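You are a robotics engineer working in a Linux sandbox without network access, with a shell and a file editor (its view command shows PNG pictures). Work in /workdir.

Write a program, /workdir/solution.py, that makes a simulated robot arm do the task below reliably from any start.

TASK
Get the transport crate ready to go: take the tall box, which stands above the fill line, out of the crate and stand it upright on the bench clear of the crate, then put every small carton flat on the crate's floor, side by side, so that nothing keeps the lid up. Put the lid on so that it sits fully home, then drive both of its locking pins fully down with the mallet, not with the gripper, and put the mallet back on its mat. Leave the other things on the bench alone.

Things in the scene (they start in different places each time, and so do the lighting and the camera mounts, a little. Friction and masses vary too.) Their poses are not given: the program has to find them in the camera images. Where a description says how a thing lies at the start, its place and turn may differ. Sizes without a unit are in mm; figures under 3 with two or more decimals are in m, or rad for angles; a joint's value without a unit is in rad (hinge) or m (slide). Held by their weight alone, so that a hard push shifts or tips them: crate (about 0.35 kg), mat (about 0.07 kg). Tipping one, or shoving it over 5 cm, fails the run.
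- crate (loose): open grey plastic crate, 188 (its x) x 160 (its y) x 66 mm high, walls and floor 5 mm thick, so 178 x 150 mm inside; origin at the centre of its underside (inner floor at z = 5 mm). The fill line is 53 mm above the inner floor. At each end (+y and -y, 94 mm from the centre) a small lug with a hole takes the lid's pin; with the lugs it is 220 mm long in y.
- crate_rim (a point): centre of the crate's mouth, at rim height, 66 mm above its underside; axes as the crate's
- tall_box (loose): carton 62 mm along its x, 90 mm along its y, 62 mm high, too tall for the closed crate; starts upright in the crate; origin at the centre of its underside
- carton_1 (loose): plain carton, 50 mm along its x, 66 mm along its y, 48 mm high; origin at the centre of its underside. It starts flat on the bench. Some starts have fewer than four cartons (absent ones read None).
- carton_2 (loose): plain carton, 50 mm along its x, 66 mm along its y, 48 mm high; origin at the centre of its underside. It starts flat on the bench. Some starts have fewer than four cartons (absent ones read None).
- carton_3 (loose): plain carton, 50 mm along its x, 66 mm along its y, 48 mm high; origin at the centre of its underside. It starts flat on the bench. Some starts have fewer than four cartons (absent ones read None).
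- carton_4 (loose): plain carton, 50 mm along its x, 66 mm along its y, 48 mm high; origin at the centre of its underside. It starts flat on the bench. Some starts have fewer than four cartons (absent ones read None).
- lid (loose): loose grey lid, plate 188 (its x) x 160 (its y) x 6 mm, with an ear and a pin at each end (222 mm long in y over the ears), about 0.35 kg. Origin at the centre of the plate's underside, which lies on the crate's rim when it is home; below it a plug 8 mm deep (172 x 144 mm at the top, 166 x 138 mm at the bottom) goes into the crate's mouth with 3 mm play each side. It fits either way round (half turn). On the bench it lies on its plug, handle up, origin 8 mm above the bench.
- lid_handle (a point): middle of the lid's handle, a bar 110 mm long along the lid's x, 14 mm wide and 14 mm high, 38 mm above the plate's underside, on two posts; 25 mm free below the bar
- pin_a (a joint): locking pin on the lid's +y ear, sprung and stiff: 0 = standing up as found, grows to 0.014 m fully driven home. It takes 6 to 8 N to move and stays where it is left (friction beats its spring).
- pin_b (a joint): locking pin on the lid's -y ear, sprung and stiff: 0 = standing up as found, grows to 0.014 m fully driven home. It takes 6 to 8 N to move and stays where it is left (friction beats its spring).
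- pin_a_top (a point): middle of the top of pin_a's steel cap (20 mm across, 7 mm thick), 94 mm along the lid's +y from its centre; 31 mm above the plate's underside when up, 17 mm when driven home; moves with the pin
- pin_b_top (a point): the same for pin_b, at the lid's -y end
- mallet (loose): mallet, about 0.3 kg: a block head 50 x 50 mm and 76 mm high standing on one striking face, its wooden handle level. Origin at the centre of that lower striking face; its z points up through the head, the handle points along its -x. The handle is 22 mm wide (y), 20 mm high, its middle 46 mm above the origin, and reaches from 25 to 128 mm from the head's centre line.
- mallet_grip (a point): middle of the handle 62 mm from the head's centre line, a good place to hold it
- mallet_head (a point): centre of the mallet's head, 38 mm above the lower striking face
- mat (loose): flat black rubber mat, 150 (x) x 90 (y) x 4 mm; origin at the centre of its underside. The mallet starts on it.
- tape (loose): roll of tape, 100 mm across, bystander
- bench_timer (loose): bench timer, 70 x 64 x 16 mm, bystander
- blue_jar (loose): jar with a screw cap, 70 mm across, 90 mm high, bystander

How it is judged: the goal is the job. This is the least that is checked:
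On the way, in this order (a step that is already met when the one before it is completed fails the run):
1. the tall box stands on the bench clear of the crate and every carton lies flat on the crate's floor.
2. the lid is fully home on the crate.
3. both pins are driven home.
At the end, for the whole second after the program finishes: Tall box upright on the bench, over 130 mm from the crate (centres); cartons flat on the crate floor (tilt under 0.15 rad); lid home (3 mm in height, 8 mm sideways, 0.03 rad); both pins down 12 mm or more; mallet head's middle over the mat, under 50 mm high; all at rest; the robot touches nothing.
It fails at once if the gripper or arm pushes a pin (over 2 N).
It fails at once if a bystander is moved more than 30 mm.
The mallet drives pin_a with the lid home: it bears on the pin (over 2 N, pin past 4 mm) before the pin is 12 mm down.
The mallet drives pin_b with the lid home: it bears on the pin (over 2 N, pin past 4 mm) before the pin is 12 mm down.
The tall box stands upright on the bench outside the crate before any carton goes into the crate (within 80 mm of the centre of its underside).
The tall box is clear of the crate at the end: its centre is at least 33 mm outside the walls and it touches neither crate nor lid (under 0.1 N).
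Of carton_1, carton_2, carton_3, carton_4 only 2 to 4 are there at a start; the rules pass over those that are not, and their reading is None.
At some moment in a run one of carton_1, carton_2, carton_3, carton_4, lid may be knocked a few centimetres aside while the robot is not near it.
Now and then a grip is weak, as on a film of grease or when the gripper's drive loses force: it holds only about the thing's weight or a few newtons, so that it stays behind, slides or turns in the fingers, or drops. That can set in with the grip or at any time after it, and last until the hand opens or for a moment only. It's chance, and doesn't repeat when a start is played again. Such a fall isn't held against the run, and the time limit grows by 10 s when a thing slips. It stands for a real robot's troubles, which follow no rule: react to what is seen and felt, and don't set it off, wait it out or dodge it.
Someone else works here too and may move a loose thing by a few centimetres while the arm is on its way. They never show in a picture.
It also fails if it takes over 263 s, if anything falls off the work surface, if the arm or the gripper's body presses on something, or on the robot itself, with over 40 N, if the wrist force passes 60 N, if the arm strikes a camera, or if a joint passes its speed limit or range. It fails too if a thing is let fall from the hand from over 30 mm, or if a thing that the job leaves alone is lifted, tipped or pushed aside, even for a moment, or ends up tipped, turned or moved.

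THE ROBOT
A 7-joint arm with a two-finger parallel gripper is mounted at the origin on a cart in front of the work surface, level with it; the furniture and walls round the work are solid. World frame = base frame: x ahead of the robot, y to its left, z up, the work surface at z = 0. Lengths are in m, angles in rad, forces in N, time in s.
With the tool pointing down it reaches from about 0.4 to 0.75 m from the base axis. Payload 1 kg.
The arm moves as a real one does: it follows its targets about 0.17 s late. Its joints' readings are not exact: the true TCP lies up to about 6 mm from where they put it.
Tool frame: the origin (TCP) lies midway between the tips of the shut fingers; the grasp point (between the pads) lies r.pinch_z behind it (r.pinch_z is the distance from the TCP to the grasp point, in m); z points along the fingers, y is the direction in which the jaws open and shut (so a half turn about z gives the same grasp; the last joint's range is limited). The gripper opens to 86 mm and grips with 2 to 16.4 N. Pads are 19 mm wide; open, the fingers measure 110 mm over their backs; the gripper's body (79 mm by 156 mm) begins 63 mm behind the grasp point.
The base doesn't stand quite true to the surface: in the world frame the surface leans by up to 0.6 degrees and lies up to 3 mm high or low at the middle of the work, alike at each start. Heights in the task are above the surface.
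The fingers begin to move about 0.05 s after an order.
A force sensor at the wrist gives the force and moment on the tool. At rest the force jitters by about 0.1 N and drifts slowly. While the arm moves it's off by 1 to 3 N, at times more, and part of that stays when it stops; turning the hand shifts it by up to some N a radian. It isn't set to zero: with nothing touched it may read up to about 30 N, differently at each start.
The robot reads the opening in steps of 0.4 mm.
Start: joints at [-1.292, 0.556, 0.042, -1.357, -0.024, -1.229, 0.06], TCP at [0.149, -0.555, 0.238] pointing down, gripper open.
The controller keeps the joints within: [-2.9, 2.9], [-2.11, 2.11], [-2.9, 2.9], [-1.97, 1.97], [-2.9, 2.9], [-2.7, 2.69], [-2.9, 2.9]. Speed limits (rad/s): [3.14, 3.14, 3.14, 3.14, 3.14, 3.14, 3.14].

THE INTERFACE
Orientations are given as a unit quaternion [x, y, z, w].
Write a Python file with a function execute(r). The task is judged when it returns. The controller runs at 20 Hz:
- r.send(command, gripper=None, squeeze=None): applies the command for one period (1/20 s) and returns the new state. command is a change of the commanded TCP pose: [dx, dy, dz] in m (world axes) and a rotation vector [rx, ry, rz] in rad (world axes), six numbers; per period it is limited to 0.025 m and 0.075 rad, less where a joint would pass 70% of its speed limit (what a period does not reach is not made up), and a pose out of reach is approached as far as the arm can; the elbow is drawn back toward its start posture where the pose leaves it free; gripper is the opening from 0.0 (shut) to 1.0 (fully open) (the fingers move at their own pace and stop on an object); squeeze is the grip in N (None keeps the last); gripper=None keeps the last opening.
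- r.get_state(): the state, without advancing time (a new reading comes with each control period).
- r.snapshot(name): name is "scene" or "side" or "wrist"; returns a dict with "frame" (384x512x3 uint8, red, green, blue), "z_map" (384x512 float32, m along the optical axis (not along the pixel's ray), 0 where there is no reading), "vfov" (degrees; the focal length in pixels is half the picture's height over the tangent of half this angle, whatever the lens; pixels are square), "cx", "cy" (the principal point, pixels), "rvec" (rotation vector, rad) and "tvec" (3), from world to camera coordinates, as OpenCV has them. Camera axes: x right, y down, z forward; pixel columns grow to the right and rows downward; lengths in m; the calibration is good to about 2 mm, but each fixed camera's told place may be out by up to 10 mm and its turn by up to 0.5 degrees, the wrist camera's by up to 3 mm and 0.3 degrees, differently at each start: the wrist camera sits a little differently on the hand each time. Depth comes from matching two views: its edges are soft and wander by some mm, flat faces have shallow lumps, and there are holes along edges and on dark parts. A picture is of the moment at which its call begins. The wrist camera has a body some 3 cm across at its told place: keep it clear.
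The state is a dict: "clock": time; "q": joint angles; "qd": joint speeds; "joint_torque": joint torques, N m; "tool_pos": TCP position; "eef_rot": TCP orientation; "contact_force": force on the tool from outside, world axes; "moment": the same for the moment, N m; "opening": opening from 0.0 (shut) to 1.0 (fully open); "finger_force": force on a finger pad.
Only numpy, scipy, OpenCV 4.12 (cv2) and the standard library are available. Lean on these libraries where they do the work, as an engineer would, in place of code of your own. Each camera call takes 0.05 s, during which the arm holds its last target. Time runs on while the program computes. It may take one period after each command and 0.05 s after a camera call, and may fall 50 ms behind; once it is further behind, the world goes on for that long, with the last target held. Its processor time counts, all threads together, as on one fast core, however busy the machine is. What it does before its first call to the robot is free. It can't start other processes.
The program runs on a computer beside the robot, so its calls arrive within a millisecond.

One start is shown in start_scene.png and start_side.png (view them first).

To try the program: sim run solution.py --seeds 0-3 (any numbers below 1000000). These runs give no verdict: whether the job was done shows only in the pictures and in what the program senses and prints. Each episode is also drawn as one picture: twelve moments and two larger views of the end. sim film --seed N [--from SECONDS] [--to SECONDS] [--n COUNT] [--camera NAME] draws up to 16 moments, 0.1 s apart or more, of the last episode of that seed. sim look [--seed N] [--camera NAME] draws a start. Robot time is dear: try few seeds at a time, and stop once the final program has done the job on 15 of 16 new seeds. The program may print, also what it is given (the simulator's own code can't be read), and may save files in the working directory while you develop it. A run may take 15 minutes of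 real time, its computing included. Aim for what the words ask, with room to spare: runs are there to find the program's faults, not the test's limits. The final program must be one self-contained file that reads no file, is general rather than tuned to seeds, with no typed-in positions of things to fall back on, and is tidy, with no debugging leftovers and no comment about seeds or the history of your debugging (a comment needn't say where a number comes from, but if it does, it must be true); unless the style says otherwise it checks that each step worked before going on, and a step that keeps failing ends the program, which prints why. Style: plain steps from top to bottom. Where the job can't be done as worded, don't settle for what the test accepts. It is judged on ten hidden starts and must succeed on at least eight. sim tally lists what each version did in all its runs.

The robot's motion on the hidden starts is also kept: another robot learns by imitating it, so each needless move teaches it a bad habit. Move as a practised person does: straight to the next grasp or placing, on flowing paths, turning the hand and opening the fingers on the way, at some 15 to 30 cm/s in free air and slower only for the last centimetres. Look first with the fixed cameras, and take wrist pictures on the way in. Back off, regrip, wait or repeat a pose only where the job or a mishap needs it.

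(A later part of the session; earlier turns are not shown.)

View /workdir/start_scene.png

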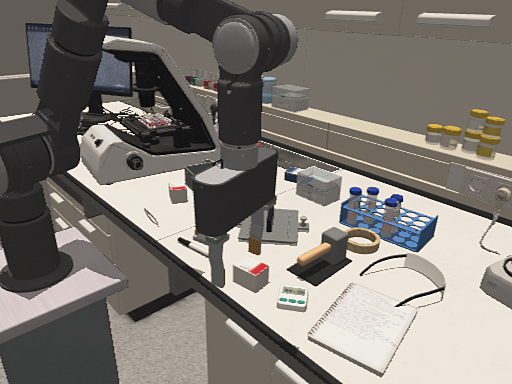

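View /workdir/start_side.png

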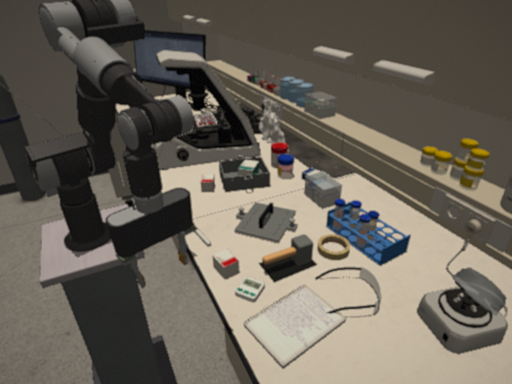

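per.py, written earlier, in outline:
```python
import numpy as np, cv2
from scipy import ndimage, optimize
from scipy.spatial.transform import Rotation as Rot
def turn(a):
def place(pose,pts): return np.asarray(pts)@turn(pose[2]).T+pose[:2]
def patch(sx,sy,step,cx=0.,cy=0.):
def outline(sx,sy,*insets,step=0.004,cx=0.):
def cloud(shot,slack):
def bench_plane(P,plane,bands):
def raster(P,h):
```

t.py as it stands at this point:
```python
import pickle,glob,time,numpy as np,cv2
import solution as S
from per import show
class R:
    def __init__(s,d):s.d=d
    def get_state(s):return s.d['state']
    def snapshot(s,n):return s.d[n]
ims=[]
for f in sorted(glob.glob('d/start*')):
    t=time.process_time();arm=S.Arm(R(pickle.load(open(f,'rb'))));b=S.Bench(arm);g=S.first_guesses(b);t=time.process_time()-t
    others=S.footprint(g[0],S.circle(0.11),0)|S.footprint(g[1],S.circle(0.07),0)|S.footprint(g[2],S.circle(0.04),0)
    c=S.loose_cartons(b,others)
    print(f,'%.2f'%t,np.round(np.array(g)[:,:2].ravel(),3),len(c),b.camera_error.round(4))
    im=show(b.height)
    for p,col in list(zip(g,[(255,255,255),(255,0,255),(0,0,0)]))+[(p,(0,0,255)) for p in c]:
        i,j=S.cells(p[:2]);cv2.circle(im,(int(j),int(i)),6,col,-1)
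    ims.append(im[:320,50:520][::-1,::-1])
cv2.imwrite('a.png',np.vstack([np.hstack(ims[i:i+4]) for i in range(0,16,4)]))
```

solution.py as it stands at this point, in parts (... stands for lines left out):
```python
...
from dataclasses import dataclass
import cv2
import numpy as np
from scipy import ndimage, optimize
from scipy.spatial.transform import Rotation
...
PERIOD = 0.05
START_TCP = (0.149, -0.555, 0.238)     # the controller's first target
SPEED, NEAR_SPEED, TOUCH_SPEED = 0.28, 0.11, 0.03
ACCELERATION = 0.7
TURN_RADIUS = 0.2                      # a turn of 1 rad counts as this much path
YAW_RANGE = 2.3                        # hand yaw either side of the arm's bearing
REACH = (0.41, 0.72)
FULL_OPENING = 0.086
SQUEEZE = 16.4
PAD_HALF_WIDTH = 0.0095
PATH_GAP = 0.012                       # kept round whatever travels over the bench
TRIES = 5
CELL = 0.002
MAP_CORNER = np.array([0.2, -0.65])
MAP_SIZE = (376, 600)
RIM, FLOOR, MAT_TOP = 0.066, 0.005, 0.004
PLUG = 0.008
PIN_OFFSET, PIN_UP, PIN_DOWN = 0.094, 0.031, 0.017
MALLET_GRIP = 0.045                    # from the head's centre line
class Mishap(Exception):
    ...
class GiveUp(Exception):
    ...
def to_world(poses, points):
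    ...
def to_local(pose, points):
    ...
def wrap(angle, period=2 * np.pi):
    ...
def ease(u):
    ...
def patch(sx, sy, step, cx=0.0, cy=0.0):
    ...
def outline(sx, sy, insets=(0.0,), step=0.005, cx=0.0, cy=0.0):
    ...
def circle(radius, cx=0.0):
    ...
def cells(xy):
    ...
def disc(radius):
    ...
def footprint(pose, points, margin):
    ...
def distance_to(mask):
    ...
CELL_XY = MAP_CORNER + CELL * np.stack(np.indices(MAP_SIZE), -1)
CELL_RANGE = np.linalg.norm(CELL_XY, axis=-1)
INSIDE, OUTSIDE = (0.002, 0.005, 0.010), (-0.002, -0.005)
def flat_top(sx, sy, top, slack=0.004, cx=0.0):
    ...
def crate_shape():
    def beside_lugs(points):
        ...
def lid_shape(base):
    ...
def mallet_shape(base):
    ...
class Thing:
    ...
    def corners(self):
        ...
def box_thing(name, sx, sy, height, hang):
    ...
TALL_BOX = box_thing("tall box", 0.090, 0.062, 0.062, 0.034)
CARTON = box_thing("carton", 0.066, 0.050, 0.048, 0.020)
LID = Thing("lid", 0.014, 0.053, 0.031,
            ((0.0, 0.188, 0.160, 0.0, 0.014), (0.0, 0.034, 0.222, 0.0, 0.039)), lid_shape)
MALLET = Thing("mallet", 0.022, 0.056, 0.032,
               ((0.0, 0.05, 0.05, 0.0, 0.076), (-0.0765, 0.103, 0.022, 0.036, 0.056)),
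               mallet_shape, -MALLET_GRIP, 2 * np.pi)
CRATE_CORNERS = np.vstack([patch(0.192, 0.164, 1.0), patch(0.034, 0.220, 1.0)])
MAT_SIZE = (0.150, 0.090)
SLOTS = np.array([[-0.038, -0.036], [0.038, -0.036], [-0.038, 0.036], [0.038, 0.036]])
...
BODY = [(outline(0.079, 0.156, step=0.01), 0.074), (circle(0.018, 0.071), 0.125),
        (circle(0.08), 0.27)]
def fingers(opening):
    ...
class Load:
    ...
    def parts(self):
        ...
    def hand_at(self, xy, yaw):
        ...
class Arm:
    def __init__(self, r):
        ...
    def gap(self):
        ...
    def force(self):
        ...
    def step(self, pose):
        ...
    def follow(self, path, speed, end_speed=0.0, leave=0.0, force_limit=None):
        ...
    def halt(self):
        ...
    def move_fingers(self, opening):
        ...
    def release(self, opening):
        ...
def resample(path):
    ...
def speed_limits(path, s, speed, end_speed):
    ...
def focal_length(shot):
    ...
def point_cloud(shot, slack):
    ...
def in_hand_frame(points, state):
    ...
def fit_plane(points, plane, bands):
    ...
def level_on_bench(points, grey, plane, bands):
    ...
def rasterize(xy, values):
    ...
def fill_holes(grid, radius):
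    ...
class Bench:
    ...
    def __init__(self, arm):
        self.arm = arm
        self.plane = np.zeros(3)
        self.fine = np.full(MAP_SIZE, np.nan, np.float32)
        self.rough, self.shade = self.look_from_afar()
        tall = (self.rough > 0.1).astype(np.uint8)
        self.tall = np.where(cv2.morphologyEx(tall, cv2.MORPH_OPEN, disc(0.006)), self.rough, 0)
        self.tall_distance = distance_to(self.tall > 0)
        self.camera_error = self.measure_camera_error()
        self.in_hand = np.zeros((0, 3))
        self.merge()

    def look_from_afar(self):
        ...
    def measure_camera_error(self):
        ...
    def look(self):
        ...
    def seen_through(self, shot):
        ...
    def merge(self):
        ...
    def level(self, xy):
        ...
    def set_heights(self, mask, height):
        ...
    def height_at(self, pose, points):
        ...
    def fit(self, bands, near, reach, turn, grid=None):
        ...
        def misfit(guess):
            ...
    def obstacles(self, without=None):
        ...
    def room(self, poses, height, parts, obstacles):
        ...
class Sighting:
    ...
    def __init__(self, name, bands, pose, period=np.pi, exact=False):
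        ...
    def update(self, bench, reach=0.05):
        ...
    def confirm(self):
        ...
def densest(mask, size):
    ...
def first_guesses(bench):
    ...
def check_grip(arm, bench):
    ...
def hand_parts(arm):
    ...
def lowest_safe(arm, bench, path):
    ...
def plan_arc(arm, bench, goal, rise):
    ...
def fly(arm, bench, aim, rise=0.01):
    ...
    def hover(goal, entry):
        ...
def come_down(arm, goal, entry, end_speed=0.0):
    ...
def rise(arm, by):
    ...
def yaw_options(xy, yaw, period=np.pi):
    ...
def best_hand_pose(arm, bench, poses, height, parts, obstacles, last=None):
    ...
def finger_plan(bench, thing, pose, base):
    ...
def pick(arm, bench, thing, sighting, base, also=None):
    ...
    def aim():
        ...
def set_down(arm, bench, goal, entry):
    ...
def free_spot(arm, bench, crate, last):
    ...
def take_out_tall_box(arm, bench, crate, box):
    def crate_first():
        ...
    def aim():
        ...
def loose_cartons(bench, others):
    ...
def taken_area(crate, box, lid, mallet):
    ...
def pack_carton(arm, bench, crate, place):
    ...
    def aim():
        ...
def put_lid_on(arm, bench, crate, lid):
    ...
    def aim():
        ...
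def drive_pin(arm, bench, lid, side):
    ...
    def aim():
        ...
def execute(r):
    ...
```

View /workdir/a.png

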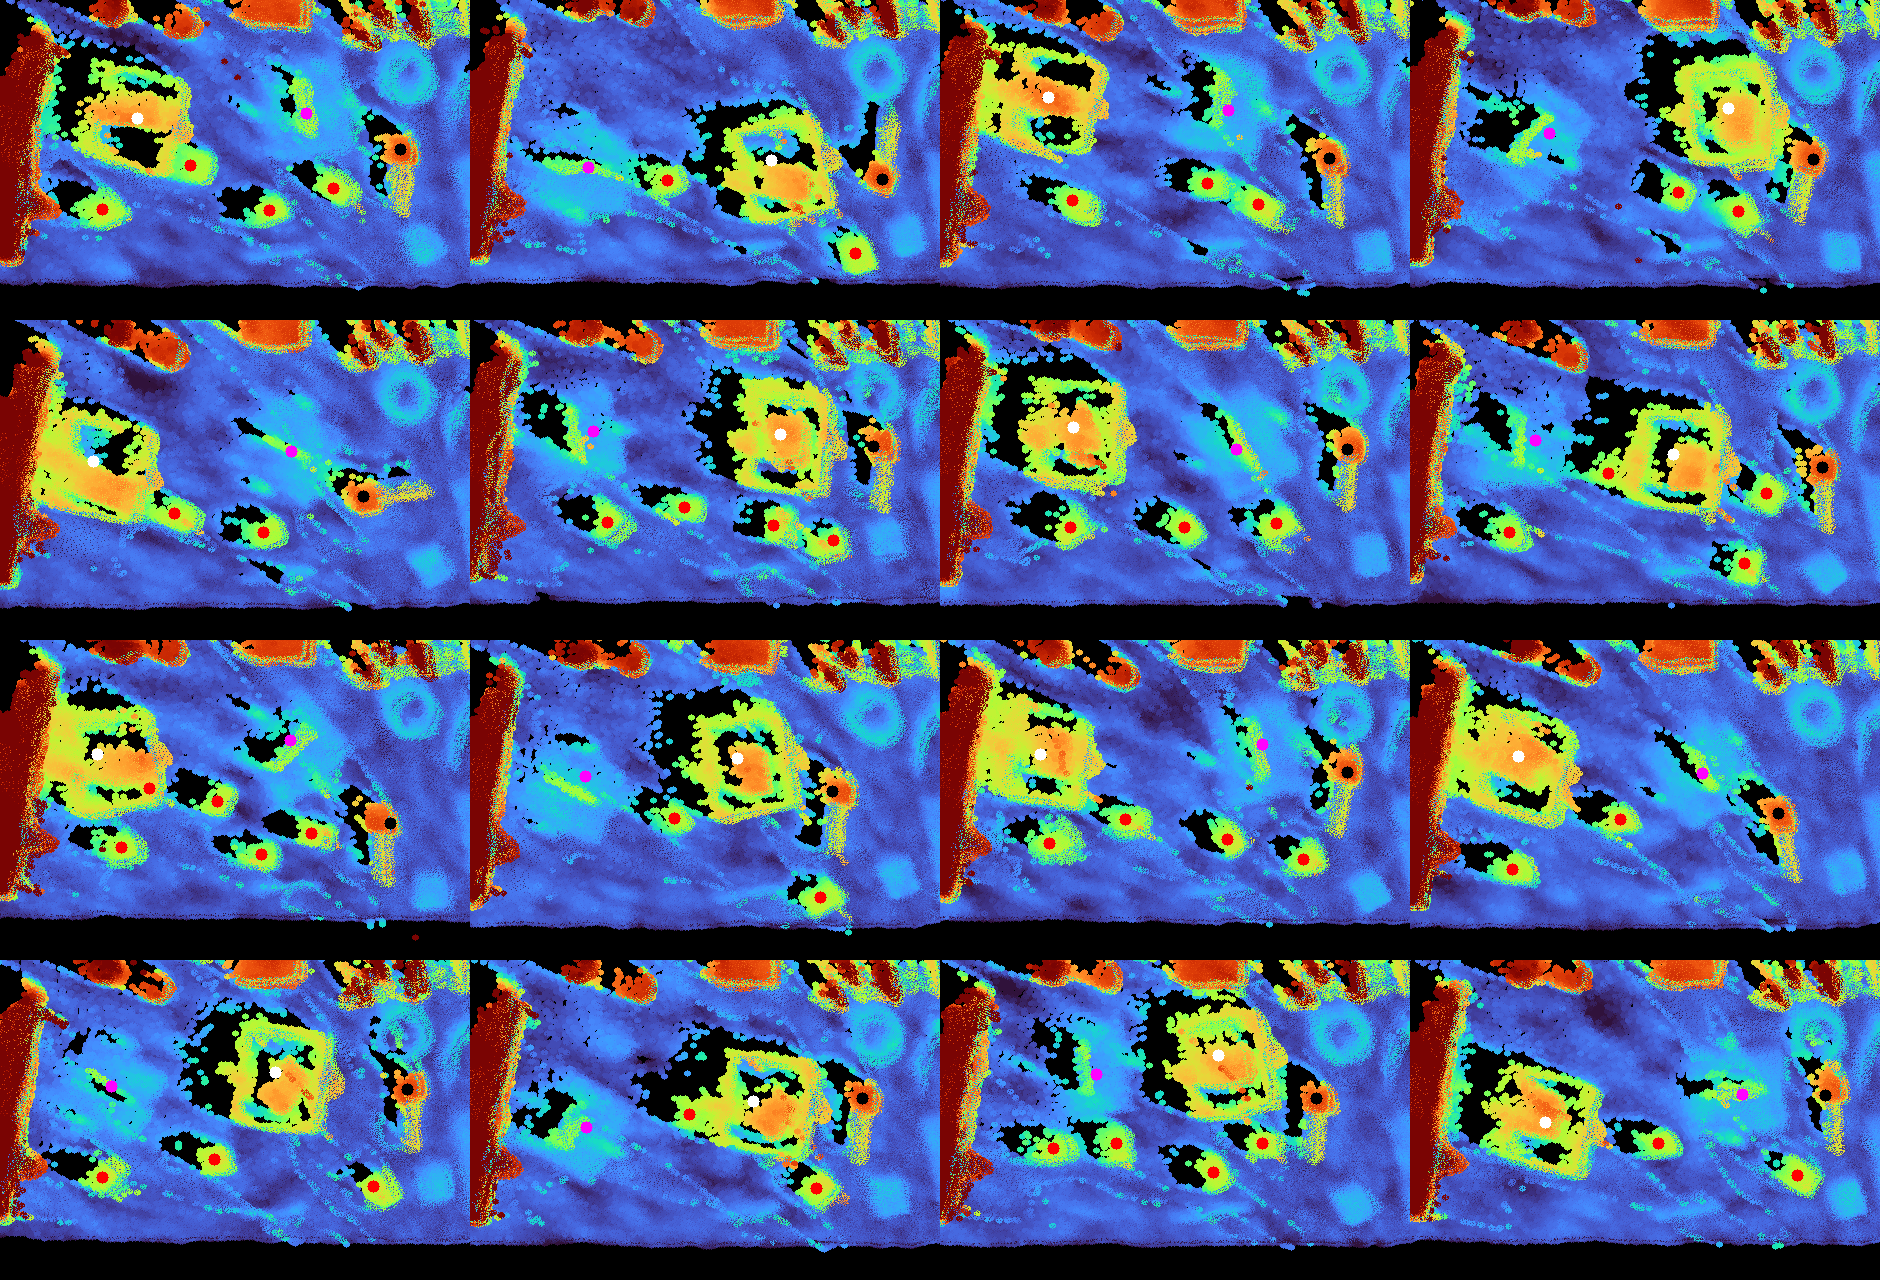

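```bash
cd /workdir; sed -i 's/cv2.MORPH_OPEN, disc(0.006)), self.rough/cv2.MORPH_OPEN, disc(0.01)), self.rough/' solution.py; cat > t.py <<'E'
import pickle,glob,time,numpy as np,cv2
import solution as S
from per import show
np.set_printoptions(precision=4,suppress=True,linewidth=200)
class R:
    def __init__(s,d):s.d=d
    def get_state(s):return s.d['state']
    def snapshot(s,n):return s.d[n]
ims=[]
for f,sv in zip(('d/start_00.pkl','d/start_03.pkl'),sorted(glob.glob('d/sv*'))):
    r=R(pickle.load(open(f,'rb')));arm=S.Arm(r);b=S.Bench(arm);g=S.first_guesses(b)
    others=S.footprint(g[0],S.circle(0.11),0)|S.footprint(g[1],S.circle(0.07),0)|S.footprint(g[2],S.circle(0.04),0)
    c=S.loose_cartons(b,others)
    th=[('crate',S.crate_shape(),g[0],1.57),('box',S.TALL_BOX.shape(.005),g[0],1.57),('lid',S.LID.shape(0),g[1],1.57),('mallet',S.MALLET.shape(.003),g[2],3.14)]+[('c%d'%k,S.CARTON.shape(0),np.r_[p,0],1.57) for k,p in enumerate(c)]
    res={t[0]:[] for t in th}
    for k,s in enumerate(pickle.load(open(sv,'rb'))[0]):
        if s['name']!='wrist':continue
        r.d={'wrist':s,'state':s['state']}
        t=time.process_time();b.look();t=time.process_time()-t
        print('look %.3f'%t,b.plane,b.level([0.5,0]))
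        for n,sh,p,turn in th:
            t=time.process_time();pose,seen,ag=b.fit(sh,p,0.06,turn);t=time.process_time()-t
            if seen>0.3 and (not res[n] or np.abs(res[n][-1][1:4]-pose).max()>1e-4):res[n].append(np.r_[k,pose,seen,ag,t])
        if k in(6,9,13,22):ims.append(show(b.height)[:320,50:520][::-1,::-1])
    for n in res:print(n);print(np.array(res[n]))
cv2.imwrite('a.png',np.vstack([np.hstack(ims[i:i+4]) for i in range(0,8,4)]))
E
python3 t.py
```

View /workdir/a.png

```text
look 0.125 [ 0.0476 -0.0263 -0.0286] -0.004832257470320414
look 0.079 [ 0.003   0.0012 -0.0023] -0.000797262978296928
look 0.087 [ 0.003   0.003  -0.0019] -0.0003508389598263612
look 0.089 [ 0.0029  0.0041 -0.0017] -0.0002573826586319914
look 0.086 [ 0.0033  0.0041 -0.0019] -0.00024297941799596417
look 0.080 [ 0.0033  0.0043 -0.0019] -0.00022385611290009046
look 0.090 [ 0.0027  0.0056 -0.0016] -0.00028030422887280145
look 0.087 [ 0.0024  0.0061 -0.0015] -0.0003237760466196489
look 0.088 [ 0.0027  0.0066 -0.0017] -0.0003606860949862641
look 0.094 [ 0.003   0.0082 -0.0021] -0.0005892641676922196
look 0.087 [ 0.003   0.0096 -0.0025] -0.0010004164230408205
look 0.090 [ 0.0029  0.0097 -0.0026] -0.0011093542755406076
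look 0.100 [ 0.0059  0.0088 -0.0038] -0.0008254311667367973
look 0.091 [ 0.0051  0.0088 -0.0032] -0.0006176248695464945
look 0.095 [ 0.0019  0.0069 -0.001 ] -7.731176259884772e-05
look 0.107 [-0.0001  0.0038 -0.0002] -0.00027643886040533227
look 0.087 [-0.0004  0.0027 -0.0003] -0.0004634012276597283
look 0.094 [ 0.0011  0.0032 -0.0004] 0.00012979539878200767
look 0.096 [ 0.0017  0.0034 -0.001 ] -0.00017578525812946282
crate
[[ 9.      0.6025  0.1021 -0.2456  0.3598  0.8092  0.0954]
 [10.      0.6019  0.1018 -0.2376  0.428   0.8395  0.1091]
 [11.      0.6029  0.1027 -0.2392  0.5833  0.8481  0.0967]
 [12.      0.6027  0.1031 -0.2427  0.572   0.8373  0.0964]
 [13.      0.6026  0.103  -0.2418  0.5947  0.8207  0.1079]
 [16.      0.6024  0.102  -0.2473  0.6837  0.8715  0.1083]
 [17.      0.6018  0.102  -0.2483  0.7273  0.9009  0.1096]
 [18.      0.6015  0.1021 -0.2441  0.7159  0.8646  0.0964]
 [19.      0.6015  0.1021 -0.2458  0.697   0.8543  0.0947]
 [21.      0.6019  0.1036 -0.2468  0.572   0.8285  0.0964]]
box
[[ 8.      0.543   0.0609 -0.3884  0.5285  0.6595  0.0493]
 [ 9.      0.6208  0.1063  1.5281  0.3797  0.9283  0.0615]
 [10.      0.6208  0.1067  1.5231  0.5601  0.929   0.0486]
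 [11.      0.621   0.1074  1.5109  0.8259  0.9305  0.0487]
 [12.      0.6211  0.1069  1.4974  0.7342  0.9356  0.0607]
 [13.      0.6213  0.1081  1.5014  0.6962  0.9403  0.0486]
 [16.      0.6202  0.1067  1.4954  0.7184  0.9339  0.0489]
 [17.      0.6209  0.1068  1.5059  0.7057  0.9296  0.0485]
 [18.      0.621   0.1061  1.5153  0.693   0.9207  0.0478]]
lid
[[ 4.      0.6258 -0.227   0.1188  0.4411  0.7534  0.1266]
 [ 5.      0.6256 -0.2277  0.1049  0.6484  0.9162  0.1253]
 [ 6.      0.6255 -0.2282  0.1108  0.6545  0.9409  0.1242]
 [ 7.      0.6255 -0.2273  0.1233  0.6626  0.921   0.1121]
 [ 8.      0.6258 -0.2281  0.1166  0.6606  0.9157  0.1115]
 [ 9.      0.6254 -0.2284  0.1172  0.7215  0.9404  0.1254]
 [10.      0.6256 -0.2285  0.1061  0.7134  0.9171  0.1159]
 [11.      0.6253 -0.2276  0.1078  0.7256  0.8887  0.1258]
 [12.      0.6254 -0.2273  0.1059  0.7175  0.8801  0.1128]
 [13.      0.6255 -0.2273  0.1063  0.7033  0.8856  0.1268]
 [17.      0.6254 -0.2274  0.11    0.7033  0.8844  0.1132]
 [18.      0.6248 -0.2276  0.1135  0.8252  0.8623  0.1114]
 [19.      0.6255 -0.2284  0.1025  0.9228  0.9213  0.1259]
 [20.      0.626  -0.2287  0.1066  0.9512  0.9151  0.1125]
 [21.      0.6262 -0.2296  0.1059  0.9268  0.924   0.1226]
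 [22.      0.6259 -0.2292  0.1003  0.9085  0.8816  0.112 ]]
mallet
[[ 2.      0.5138 -0.4487 -0.3239  0.5492  0.6334  0.1155]
 [ 3.      0.541  -0.421  -0.0298  0.5755  0.9079  0.1268]
 [ 4.      0.5414 -0.4201 -0.0278  0.663   0.9297  0.1061]
 [ 5.      0.5414 -0.4198 -0.0306  0.7133  0.924   0.121 ]
 [ 6.      0.5416 -0.4197 -0.0283  0.7243  0.9311  0.12  ]
 [ 7.      0.542  -0.4193 -0.027   0.7133  0.9245  0.1209]
 [ 8.      0.5425 -0.4198 -0.0515  0.8162  0.8984  0.1296]
 [ 9.      0.5422 -0.4187 -0.0338  0.7921  0.8882  0.1108]
 [10.      0.5409 -0.4247 -3.0848  0.6718  0.7045  0.1225]
 [19.      0.5403 -0.4245  1.6375  0.4398  0.7883  0.1159]
 [20.      0.5408 -0.4251 -1.5798  0.6937  0.7177  0.1216]
 [21.      0.5429 -0.4196 -0.0986  0.7943  0.776   0.1159]
 [22.      0.5412 -0.4201 -0.0258  0.7987  0.9389  0.1224]]
c0
[[ 3.      0.418  -0.1612 -1.2149  0.7602  0.9087  0.0128]
 [ 4.      0.4186 -0.1601 -1.2199  0.8171  0.9202  0.0124]
 [ 5.      0.4182 -0.1592 -1.2574  0.7317  0.9248  0.0121]
 [ 6.      0.4177 -0.1593 -1.2623  0.687   0.9273  0.0124]
 [ 7.      0.4187 -0.1601 -1.2447  0.7602  0.9253  0.0118]
 [ 8.      0.4189 -0.1595 -1.2283  0.8211  0.9416  0.0126]
 [ 9.      0.4199 -0.1592 -1.2407  0.8293  0.9057  0.0126]
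 [10.      0.42   -0.1598 -1.2115  0.7846  0.9289  0.0133]
 [11.      0.4198 -0.1592 -1.2944  0.7317  0.911   0.0126]
 [12.      0.4198 -0.1578 -1.2588  0.813   0.9254  0.0122]
 [13.      0.4193 -0.1571 -1.2157  0.7642  0.9219  0.0126]
 [17.      0.4186 -0.1614 -1.1333  0.6057  0.9515  0.012 ]
 [18.      0.4192 -0.1591 -1.2298  0.7927  0.916   0.0122]
 [19.      0.4181 -0.1594 -1.228   0.7276  0.8888  0.0122]
 [20.      0.4184 -0.1594 -1.2364  0.7724  0.9112  0.0124]
 [21.      0.4189 -0.1605 -1.2528  0.7398  0.9228  0.0122]
 [22.      0.419  -0.1603 -1.2383  0.8415  0.9083  0.0123]]
c1
[[ 9.      0.4212  0.181  -0.9814  0.3415  0.8572  0.0125]
 [10.      0.4229  0.1799 -1.0457  0.5488  0.9195  0.0131]
 [11.      0.4238  0.1807 -1.0728  0.8415  0.9188  0.0129]
 [12.      0.4232  0.181  -1.0722  0.7846  0.9161  0.0124]
 [13.      0.4237  0.1807 -1.0681  0.8008  0.9229  0.0122]
 [16.      0.4237  0.18   -1.0738  0.8415  0.9082  0.012 ]
 [17.      0.4238  0.18   -1.0503  0.7724  0.9015  0.0129]
 [18.      0.422   0.182  -1.0409  0.6707  0.86    0.0131]]
c2
[[ 2.      0.4627 -0.2906  1.0196  0.3699  0.8769  0.0126]
 [ 3.      0.463  -0.2943  0.8681  0.7724  0.9266  0.012 ]
 [ 4.      0.4633 -0.2927  0.8662  0.8089  0.9298  0.0121]
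 [ 5.      0.4644 -0.2922  0.9023  0.8049  0.9223  0.0123]
 [ 6.      0.464  -0.2922  0.8933  0.7805  0.9245  0.0124]
 [ 7.      0.4631 -0.2928  0.8993  0.7317  0.9357  0.0119]
 [ 8.      0.4646 -0.2916  0.9357  0.752   0.9477  0.013 ]
 [ 9.      0.4638 -0.2909  0.8764  0.7886  0.9236  0.0127]
 [10.      0.4631 -0.2917  0.8718  0.7602  0.9444  0.0126]
 [11.      0.4639 -0.2902  0.8534  0.7886  0.9256  0.0127]
 [12.      0.4639 -0.2903  0.8551  0.7846  0.9275  0.0116]
 [18.      0.4639 -0.2911  0.8861  0.7317  0.9227  0.0119]
 [19.      0.4631 -0.291   0.8709  0.7846  0.9305  0.0123]
 [20.      0.4629 -0.2911  0.866   0.813   0.9157  0.012 ]
 [21.      0.463  -0.2917  0.8909  0.8577  0.9253  0.0118]
 [22.      0.4626 -0.2931  0.9034  0.8252  0.9313  0.0121]]
c3
[[ 5.      0.5102 -0.0192  0.0705  0.4431  0.8645  0.012 ]
 [ 6.      0.5109 -0.0209  0.0067  0.4634  0.8838  0.0124]
 [ 7.      0.5111 -0.0205 -0.1013  0.6382  0.908   0.0119]
 [ 8.      0.5106 -0.0201 -0.0396  0.8333  0.9272  0.0115]
 [ 9.      0.5109 -0.0194 -0.0534  0.8049  0.9326  0.0123]
 [10.      0.5117 -0.0196 -0.0837  0.8252  0.9317  0.0124]
 [11.      0.5111 -0.0185 -0.0922  0.748   0.9469  0.0134]
 [12.      0.5116 -0.0176 -0.0919  0.8252  0.9224  0.0131]
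 [13.      0.5116 -0.018  -0.0458  0.8252  0.9321  0.0122]
 [16.      0.5115 -0.0192 -0.0683  0.8089  0.9339  0.012 ]
 [17.      0.5109 -0.019  -0.065   0.7927  0.9356  0.0117]
 [18.      0.511  -0.0194 -0.0536  0.8049  0.9342  0.0129]
 [19.      0.51   -0.0203 -0.0751  0.8252  0.9126  0.0127]
 [20.      0.5092 -0.0204 -0.1066  0.7967  0.9047  0.0125]
 [21.      0.5099 -0.0207 -0.0474  0.8455  0.9019  0.0129]]
look 0.106 [ 0.041  -0.0312 -0.0277] -0.007195671193135519
look 0.084 [ 0.0009  0.001  -0.0005] -7.067573029147863e-05
look 0.079 [ 0.0017  0.0019 -0.0005] 0.0002966935268884079
look 0.082 [ 0.0018  0.0025 -0.0005] 0.00043627795225256277
look 0.078 [ 0.0019  0.0026 -0.0005] 0.0004733631713610853
look 0.083 [ 0.0019  0.003  -0.0003] 0.0005910515236995591
look 0.079 [ 0.0017  0.0039 -0.0002] 0.0006772520183077457
look 0.112 [ 0.0019  0.0044 -0.0002] 0.0007019751822962476
look 0.088 [ 0.002   0.0046 -0.0002] 0.0007564596731424276
look 0.090 [ 0.0023  0.0062 -0.0004] 0.0007179743922670968
look 0.094 [ 0.0022  0.0077 -0.0006] 0.0004760144667027796
look 0.083 [ 0.0023  0.0079 -0.0008] 0.0003900672292787102
look 0.081 [ 0.0045  0.0079 -0.0018] 0.00043359493238010263
look 0.091 [ 0.0038  0.0075 -0.0013] 0.0006124955417658785
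look 0.092 [ 0.0019  0.0053 -0.    ] 0.0009165677211758245
look 0.086 [ 0.0011  0.0021 -0.0001] 0.0004724934783801553
look 0.090 [ 0.0008  0.0014 -0.0001] 0.00029841976539603666
look 0.089 [0.0007 0.0018 0.0006] 0.0009212915179435737
look 0.095 [0.0005 0.0018 0.    ] 0.000297847260446816
crate
[[ 4.      0.6007 -0.2614  0.0321  0.3807  0.8142  0.1089]
 [ 5.      0.6013 -0.2605  0.0333  0.4811  0.8245  0.0949]
 [ 6.      0.6016 -0.2605  0.0379  0.4981  0.8231  0.0951]
 [ 7.      0.6016 -0.2608  0.0359  0.5208  0.8331  0.095 ]
 [ 8.      0.6016 -0.2599  0.0418  0.5114  0.8216  0.0943]
 [ 9.      0.6014 -0.2598  0.0314  0.5379  0.8669  0.0954]
 [10.      0.6017 -0.2596  0.0276  0.5492  0.8616  0.0959]
 [11.      0.601  -0.2594  0.0207  0.5322  0.8522  0.0935]
 [12.      0.6008 -0.2608  0.0206  0.4318  0.785   0.0963]
 [13.      0.6007 -0.2606  0.0248  0.4034  0.7988  0.0836]
 [17.      0.6007 -0.2605  0.0232  0.4072  0.7934  0.096 ]
 [18.      0.6011 -0.2594  0.0244  0.5701  0.8537  0.0938]
 [19.      0.6013 -0.2593  0.0347  0.6723  0.8498  0.0981]
 [20.      0.6011 -0.2593  0.0311  0.6742  0.8639  0.0952]
 [21.      0.6004 -0.2607  0.0387  0.6686  0.8494  0.0955]
 [22.      0.6007 -0.2603  0.043   0.6553  0.7914  0.0822]]
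box
[[ 4.      0.5944 -0.2774  0.0788  0.5918  0.9179  0.0482]
 [ 5.      0.5957 -0.2768  0.0921  0.7722  0.916   0.058 ]
 [ 6.      0.5954 -0.2764  0.0773  0.7468  0.9308  0.0484]
 [ 7.      0.596  -0.2765  0.0809  0.712   0.9275  0.0484]
 [ 8.      0.596  -0.2751  0.0507  0.7595  0.9476  0.0481]
 [ 9.      0.596  -0.2748  0.064   0.7785  0.9249  0.0485]
 [10.      0.5957 -0.2747  0.0538  0.75    0.9311  0.0483]
 [11.      0.5959 -0.274   0.0683  0.7373  0.9088  0.0485]
 [18.      0.5957 -0.2753 -0.0078  0.6677  0.9042  0.0475]
 [19.      0.5953 -0.2749  0.0881  0.7025  0.9272  0.0489]
 [20.      0.5954 -0.2739  0.0688  0.7184  0.9136  0.0487]
 [21.      0.5946 -0.2756  0.0607  0.8133  0.9366  0.0475]
 [22.      0.595  -0.2764  0.0766  0.7911  0.9274  0.0608]]
lid
[[ 9.      0.5729  0.1408 -0.7156  0.3659  0.706   0.126 ]
 [10.      0.5628  0.1292 -0.7172  0.7195  0.8476  0.1134]
 [11.      0.5631  0.1304 -0.7101  0.937   0.936   0.1109]
 [12.      0.5634  0.1308 -0.7117  0.9533  0.9298  0.0969]
 [13.      0.5635  0.1304 -0.7164  0.9593  0.9368  0.1092]
 [16.      0.5629  0.1301 -0.716   0.9289  0.9284  0.1118]
 [17.      0.5626  0.1299 -0.7148  0.876   0.9264  0.1127]
 [18.      0.5631  0.1301 -0.7206  0.8821  0.8358  0.1128]
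 [21.      0.5628  0.13   -0.7242  0.872   0.8152  0.1119]]
mallet
[[ 2.      0.5111 -0.425  -0.2551  0.5339  0.6981  0.1412]
 [ 3.      0.5192 -0.4235 -0.2294  0.6499  0.9062  0.113 ]
 [ 4.      0.5205 -0.4213 -0.227   0.6652  0.9505  0.1133]
 [ 5.      0.5211 -0.4203 -0.225   0.7877  0.9353  0.1698]
 [ 6.      0.5212 -0.4199 -0.2192  0.7505  0.9447  0.1262]
 [ 7.      0.5215 -0.419  -0.2206  0.7746  0.9185  0.1346]
 [ 8.      0.5214 -0.4189 -0.2335  0.7834  0.9173  0.1357]
 [ 9.      0.5222 -0.4184 -0.2181  0.8403  0.905   0.1142]
 [10.      0.5209 -0.4229 -0.2789  0.7352  0.7783  0.1297]
 [19.      0.5212 -0.4246 -0.2839  0.6958  0.7903  0.1115]
 [20.      0.5214 -0.4256 -0.2898  0.6608  0.7801  0.1746]
 [21.      0.5217 -0.4185 -0.2157  0.8315  0.8802  0.1278]
 [22.      0.5209 -0.42   -0.2177  0.7505  0.9546  0.1237]]
c0
[[ 2.      0.4068 -0.284   0.5945  0.748   0.8889  0.0127]
 [ 3.      0.4079 -0.2834  0.564   0.8537  0.8992  0.0121]
 [ 4.      0.4089 -0.2833  0.585   0.8089  0.9326  0.0124]
 [ 5.      0.4095 -0.2825  0.5781  0.7683  0.9267  0.0124]
 [ 6.      0.4101 -0.2821  0.557   0.7846  0.9341  0.0114]
 [ 7.      0.4094 -0.2822  0.5769  0.8293  0.9154  0.0126]
 [ 8.      0.4093 -0.2807  0.5812  0.7276  0.9155  0.0116]
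 [ 9.      0.4088 -0.2813  0.5862  0.6382  0.8985  0.0125]
 [10.      0.4098 -0.2789  0.5148  0.6626  0.9086  0.0124]
 [11.      0.4094 -0.2792  0.5843  0.813   0.9096  0.0121]
 [12.      0.4098 -0.2796  0.5686  0.7602  0.912   0.0109]
 [18.      0.4078 -0.2808  0.5373  0.7033  0.9156  0.0122]
 [19.      0.4085 -0.2803  0.5741  0.7398  0.9266  0.0116]
 [20.      0.4089 -0.28    0.5863  0.813   0.9136  0.0115]
 [21.      0.4082 -0.281   0.5663  0.7602  0.9233  0.0117]
 [22.      0.4089 -0.2821  0.5416  0.813   0.9186  0.0116]]
c1
[[ 3.      0.4464 -0.1544 -0.3454  0.5285  0.8876  0.0126]
 [ 4.      0.4458 -0.1538 -0.3496  0.8293  0.917   0.0123]
 [ 5.      0.4346 -0.1317 -0.3733  0.8171  0.9229  0.0115]
 [ 6.      0.4343 -0.1323 -0.3465  0.8089  0.9058  0.012 ]
 [ 7.      0.4343 -0.1319 -0.3584  0.7276  0.9245  0.0114]
 [ 8.      0.4345 -0.1315 -0.3627  0.8333  0.9241  0.0123]
 [ 9.      0.435  -0.1299 -0.4062  0.7886  0.9184  0.013 ]
 [10.      0.4353 -0.1298 -0.3767  0.8089  0.9245  0.0121]
 [11.      0.435  -0.1297 -0.3339  0.7236  0.9419  0.0117]
 [12.      0.4348 -0.1285 -0.3519  0.7886  0.9269  0.0113]
 [13.      0.4347 -0.1292 -0.3544  0.7846  0.9136  0.011 ]
 [16.      0.4341 -0.1305 -0.3903  0.6829  0.9344  0.0127]
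 [17.      0.4345 -0.1287 -0.3571  0.687   0.9042  0.0126]
 [18.      0.4351 -0.1296 -0.3598  0.7846  0.9389  0.0124]
 [19.      0.4349 -0.13   -0.3616  0.7805  0.9291  0.0123]
 [20.      0.4345 -0.1303 -0.3684  0.8211  0.9322  0.012 ]
 [21.      0.4345 -0.1312 -0.3586  0.6789  0.9361  0.0121]
 [22.      0.4341 -0.1323 -0.372   0.7886  0.9117  0.0117]]
```

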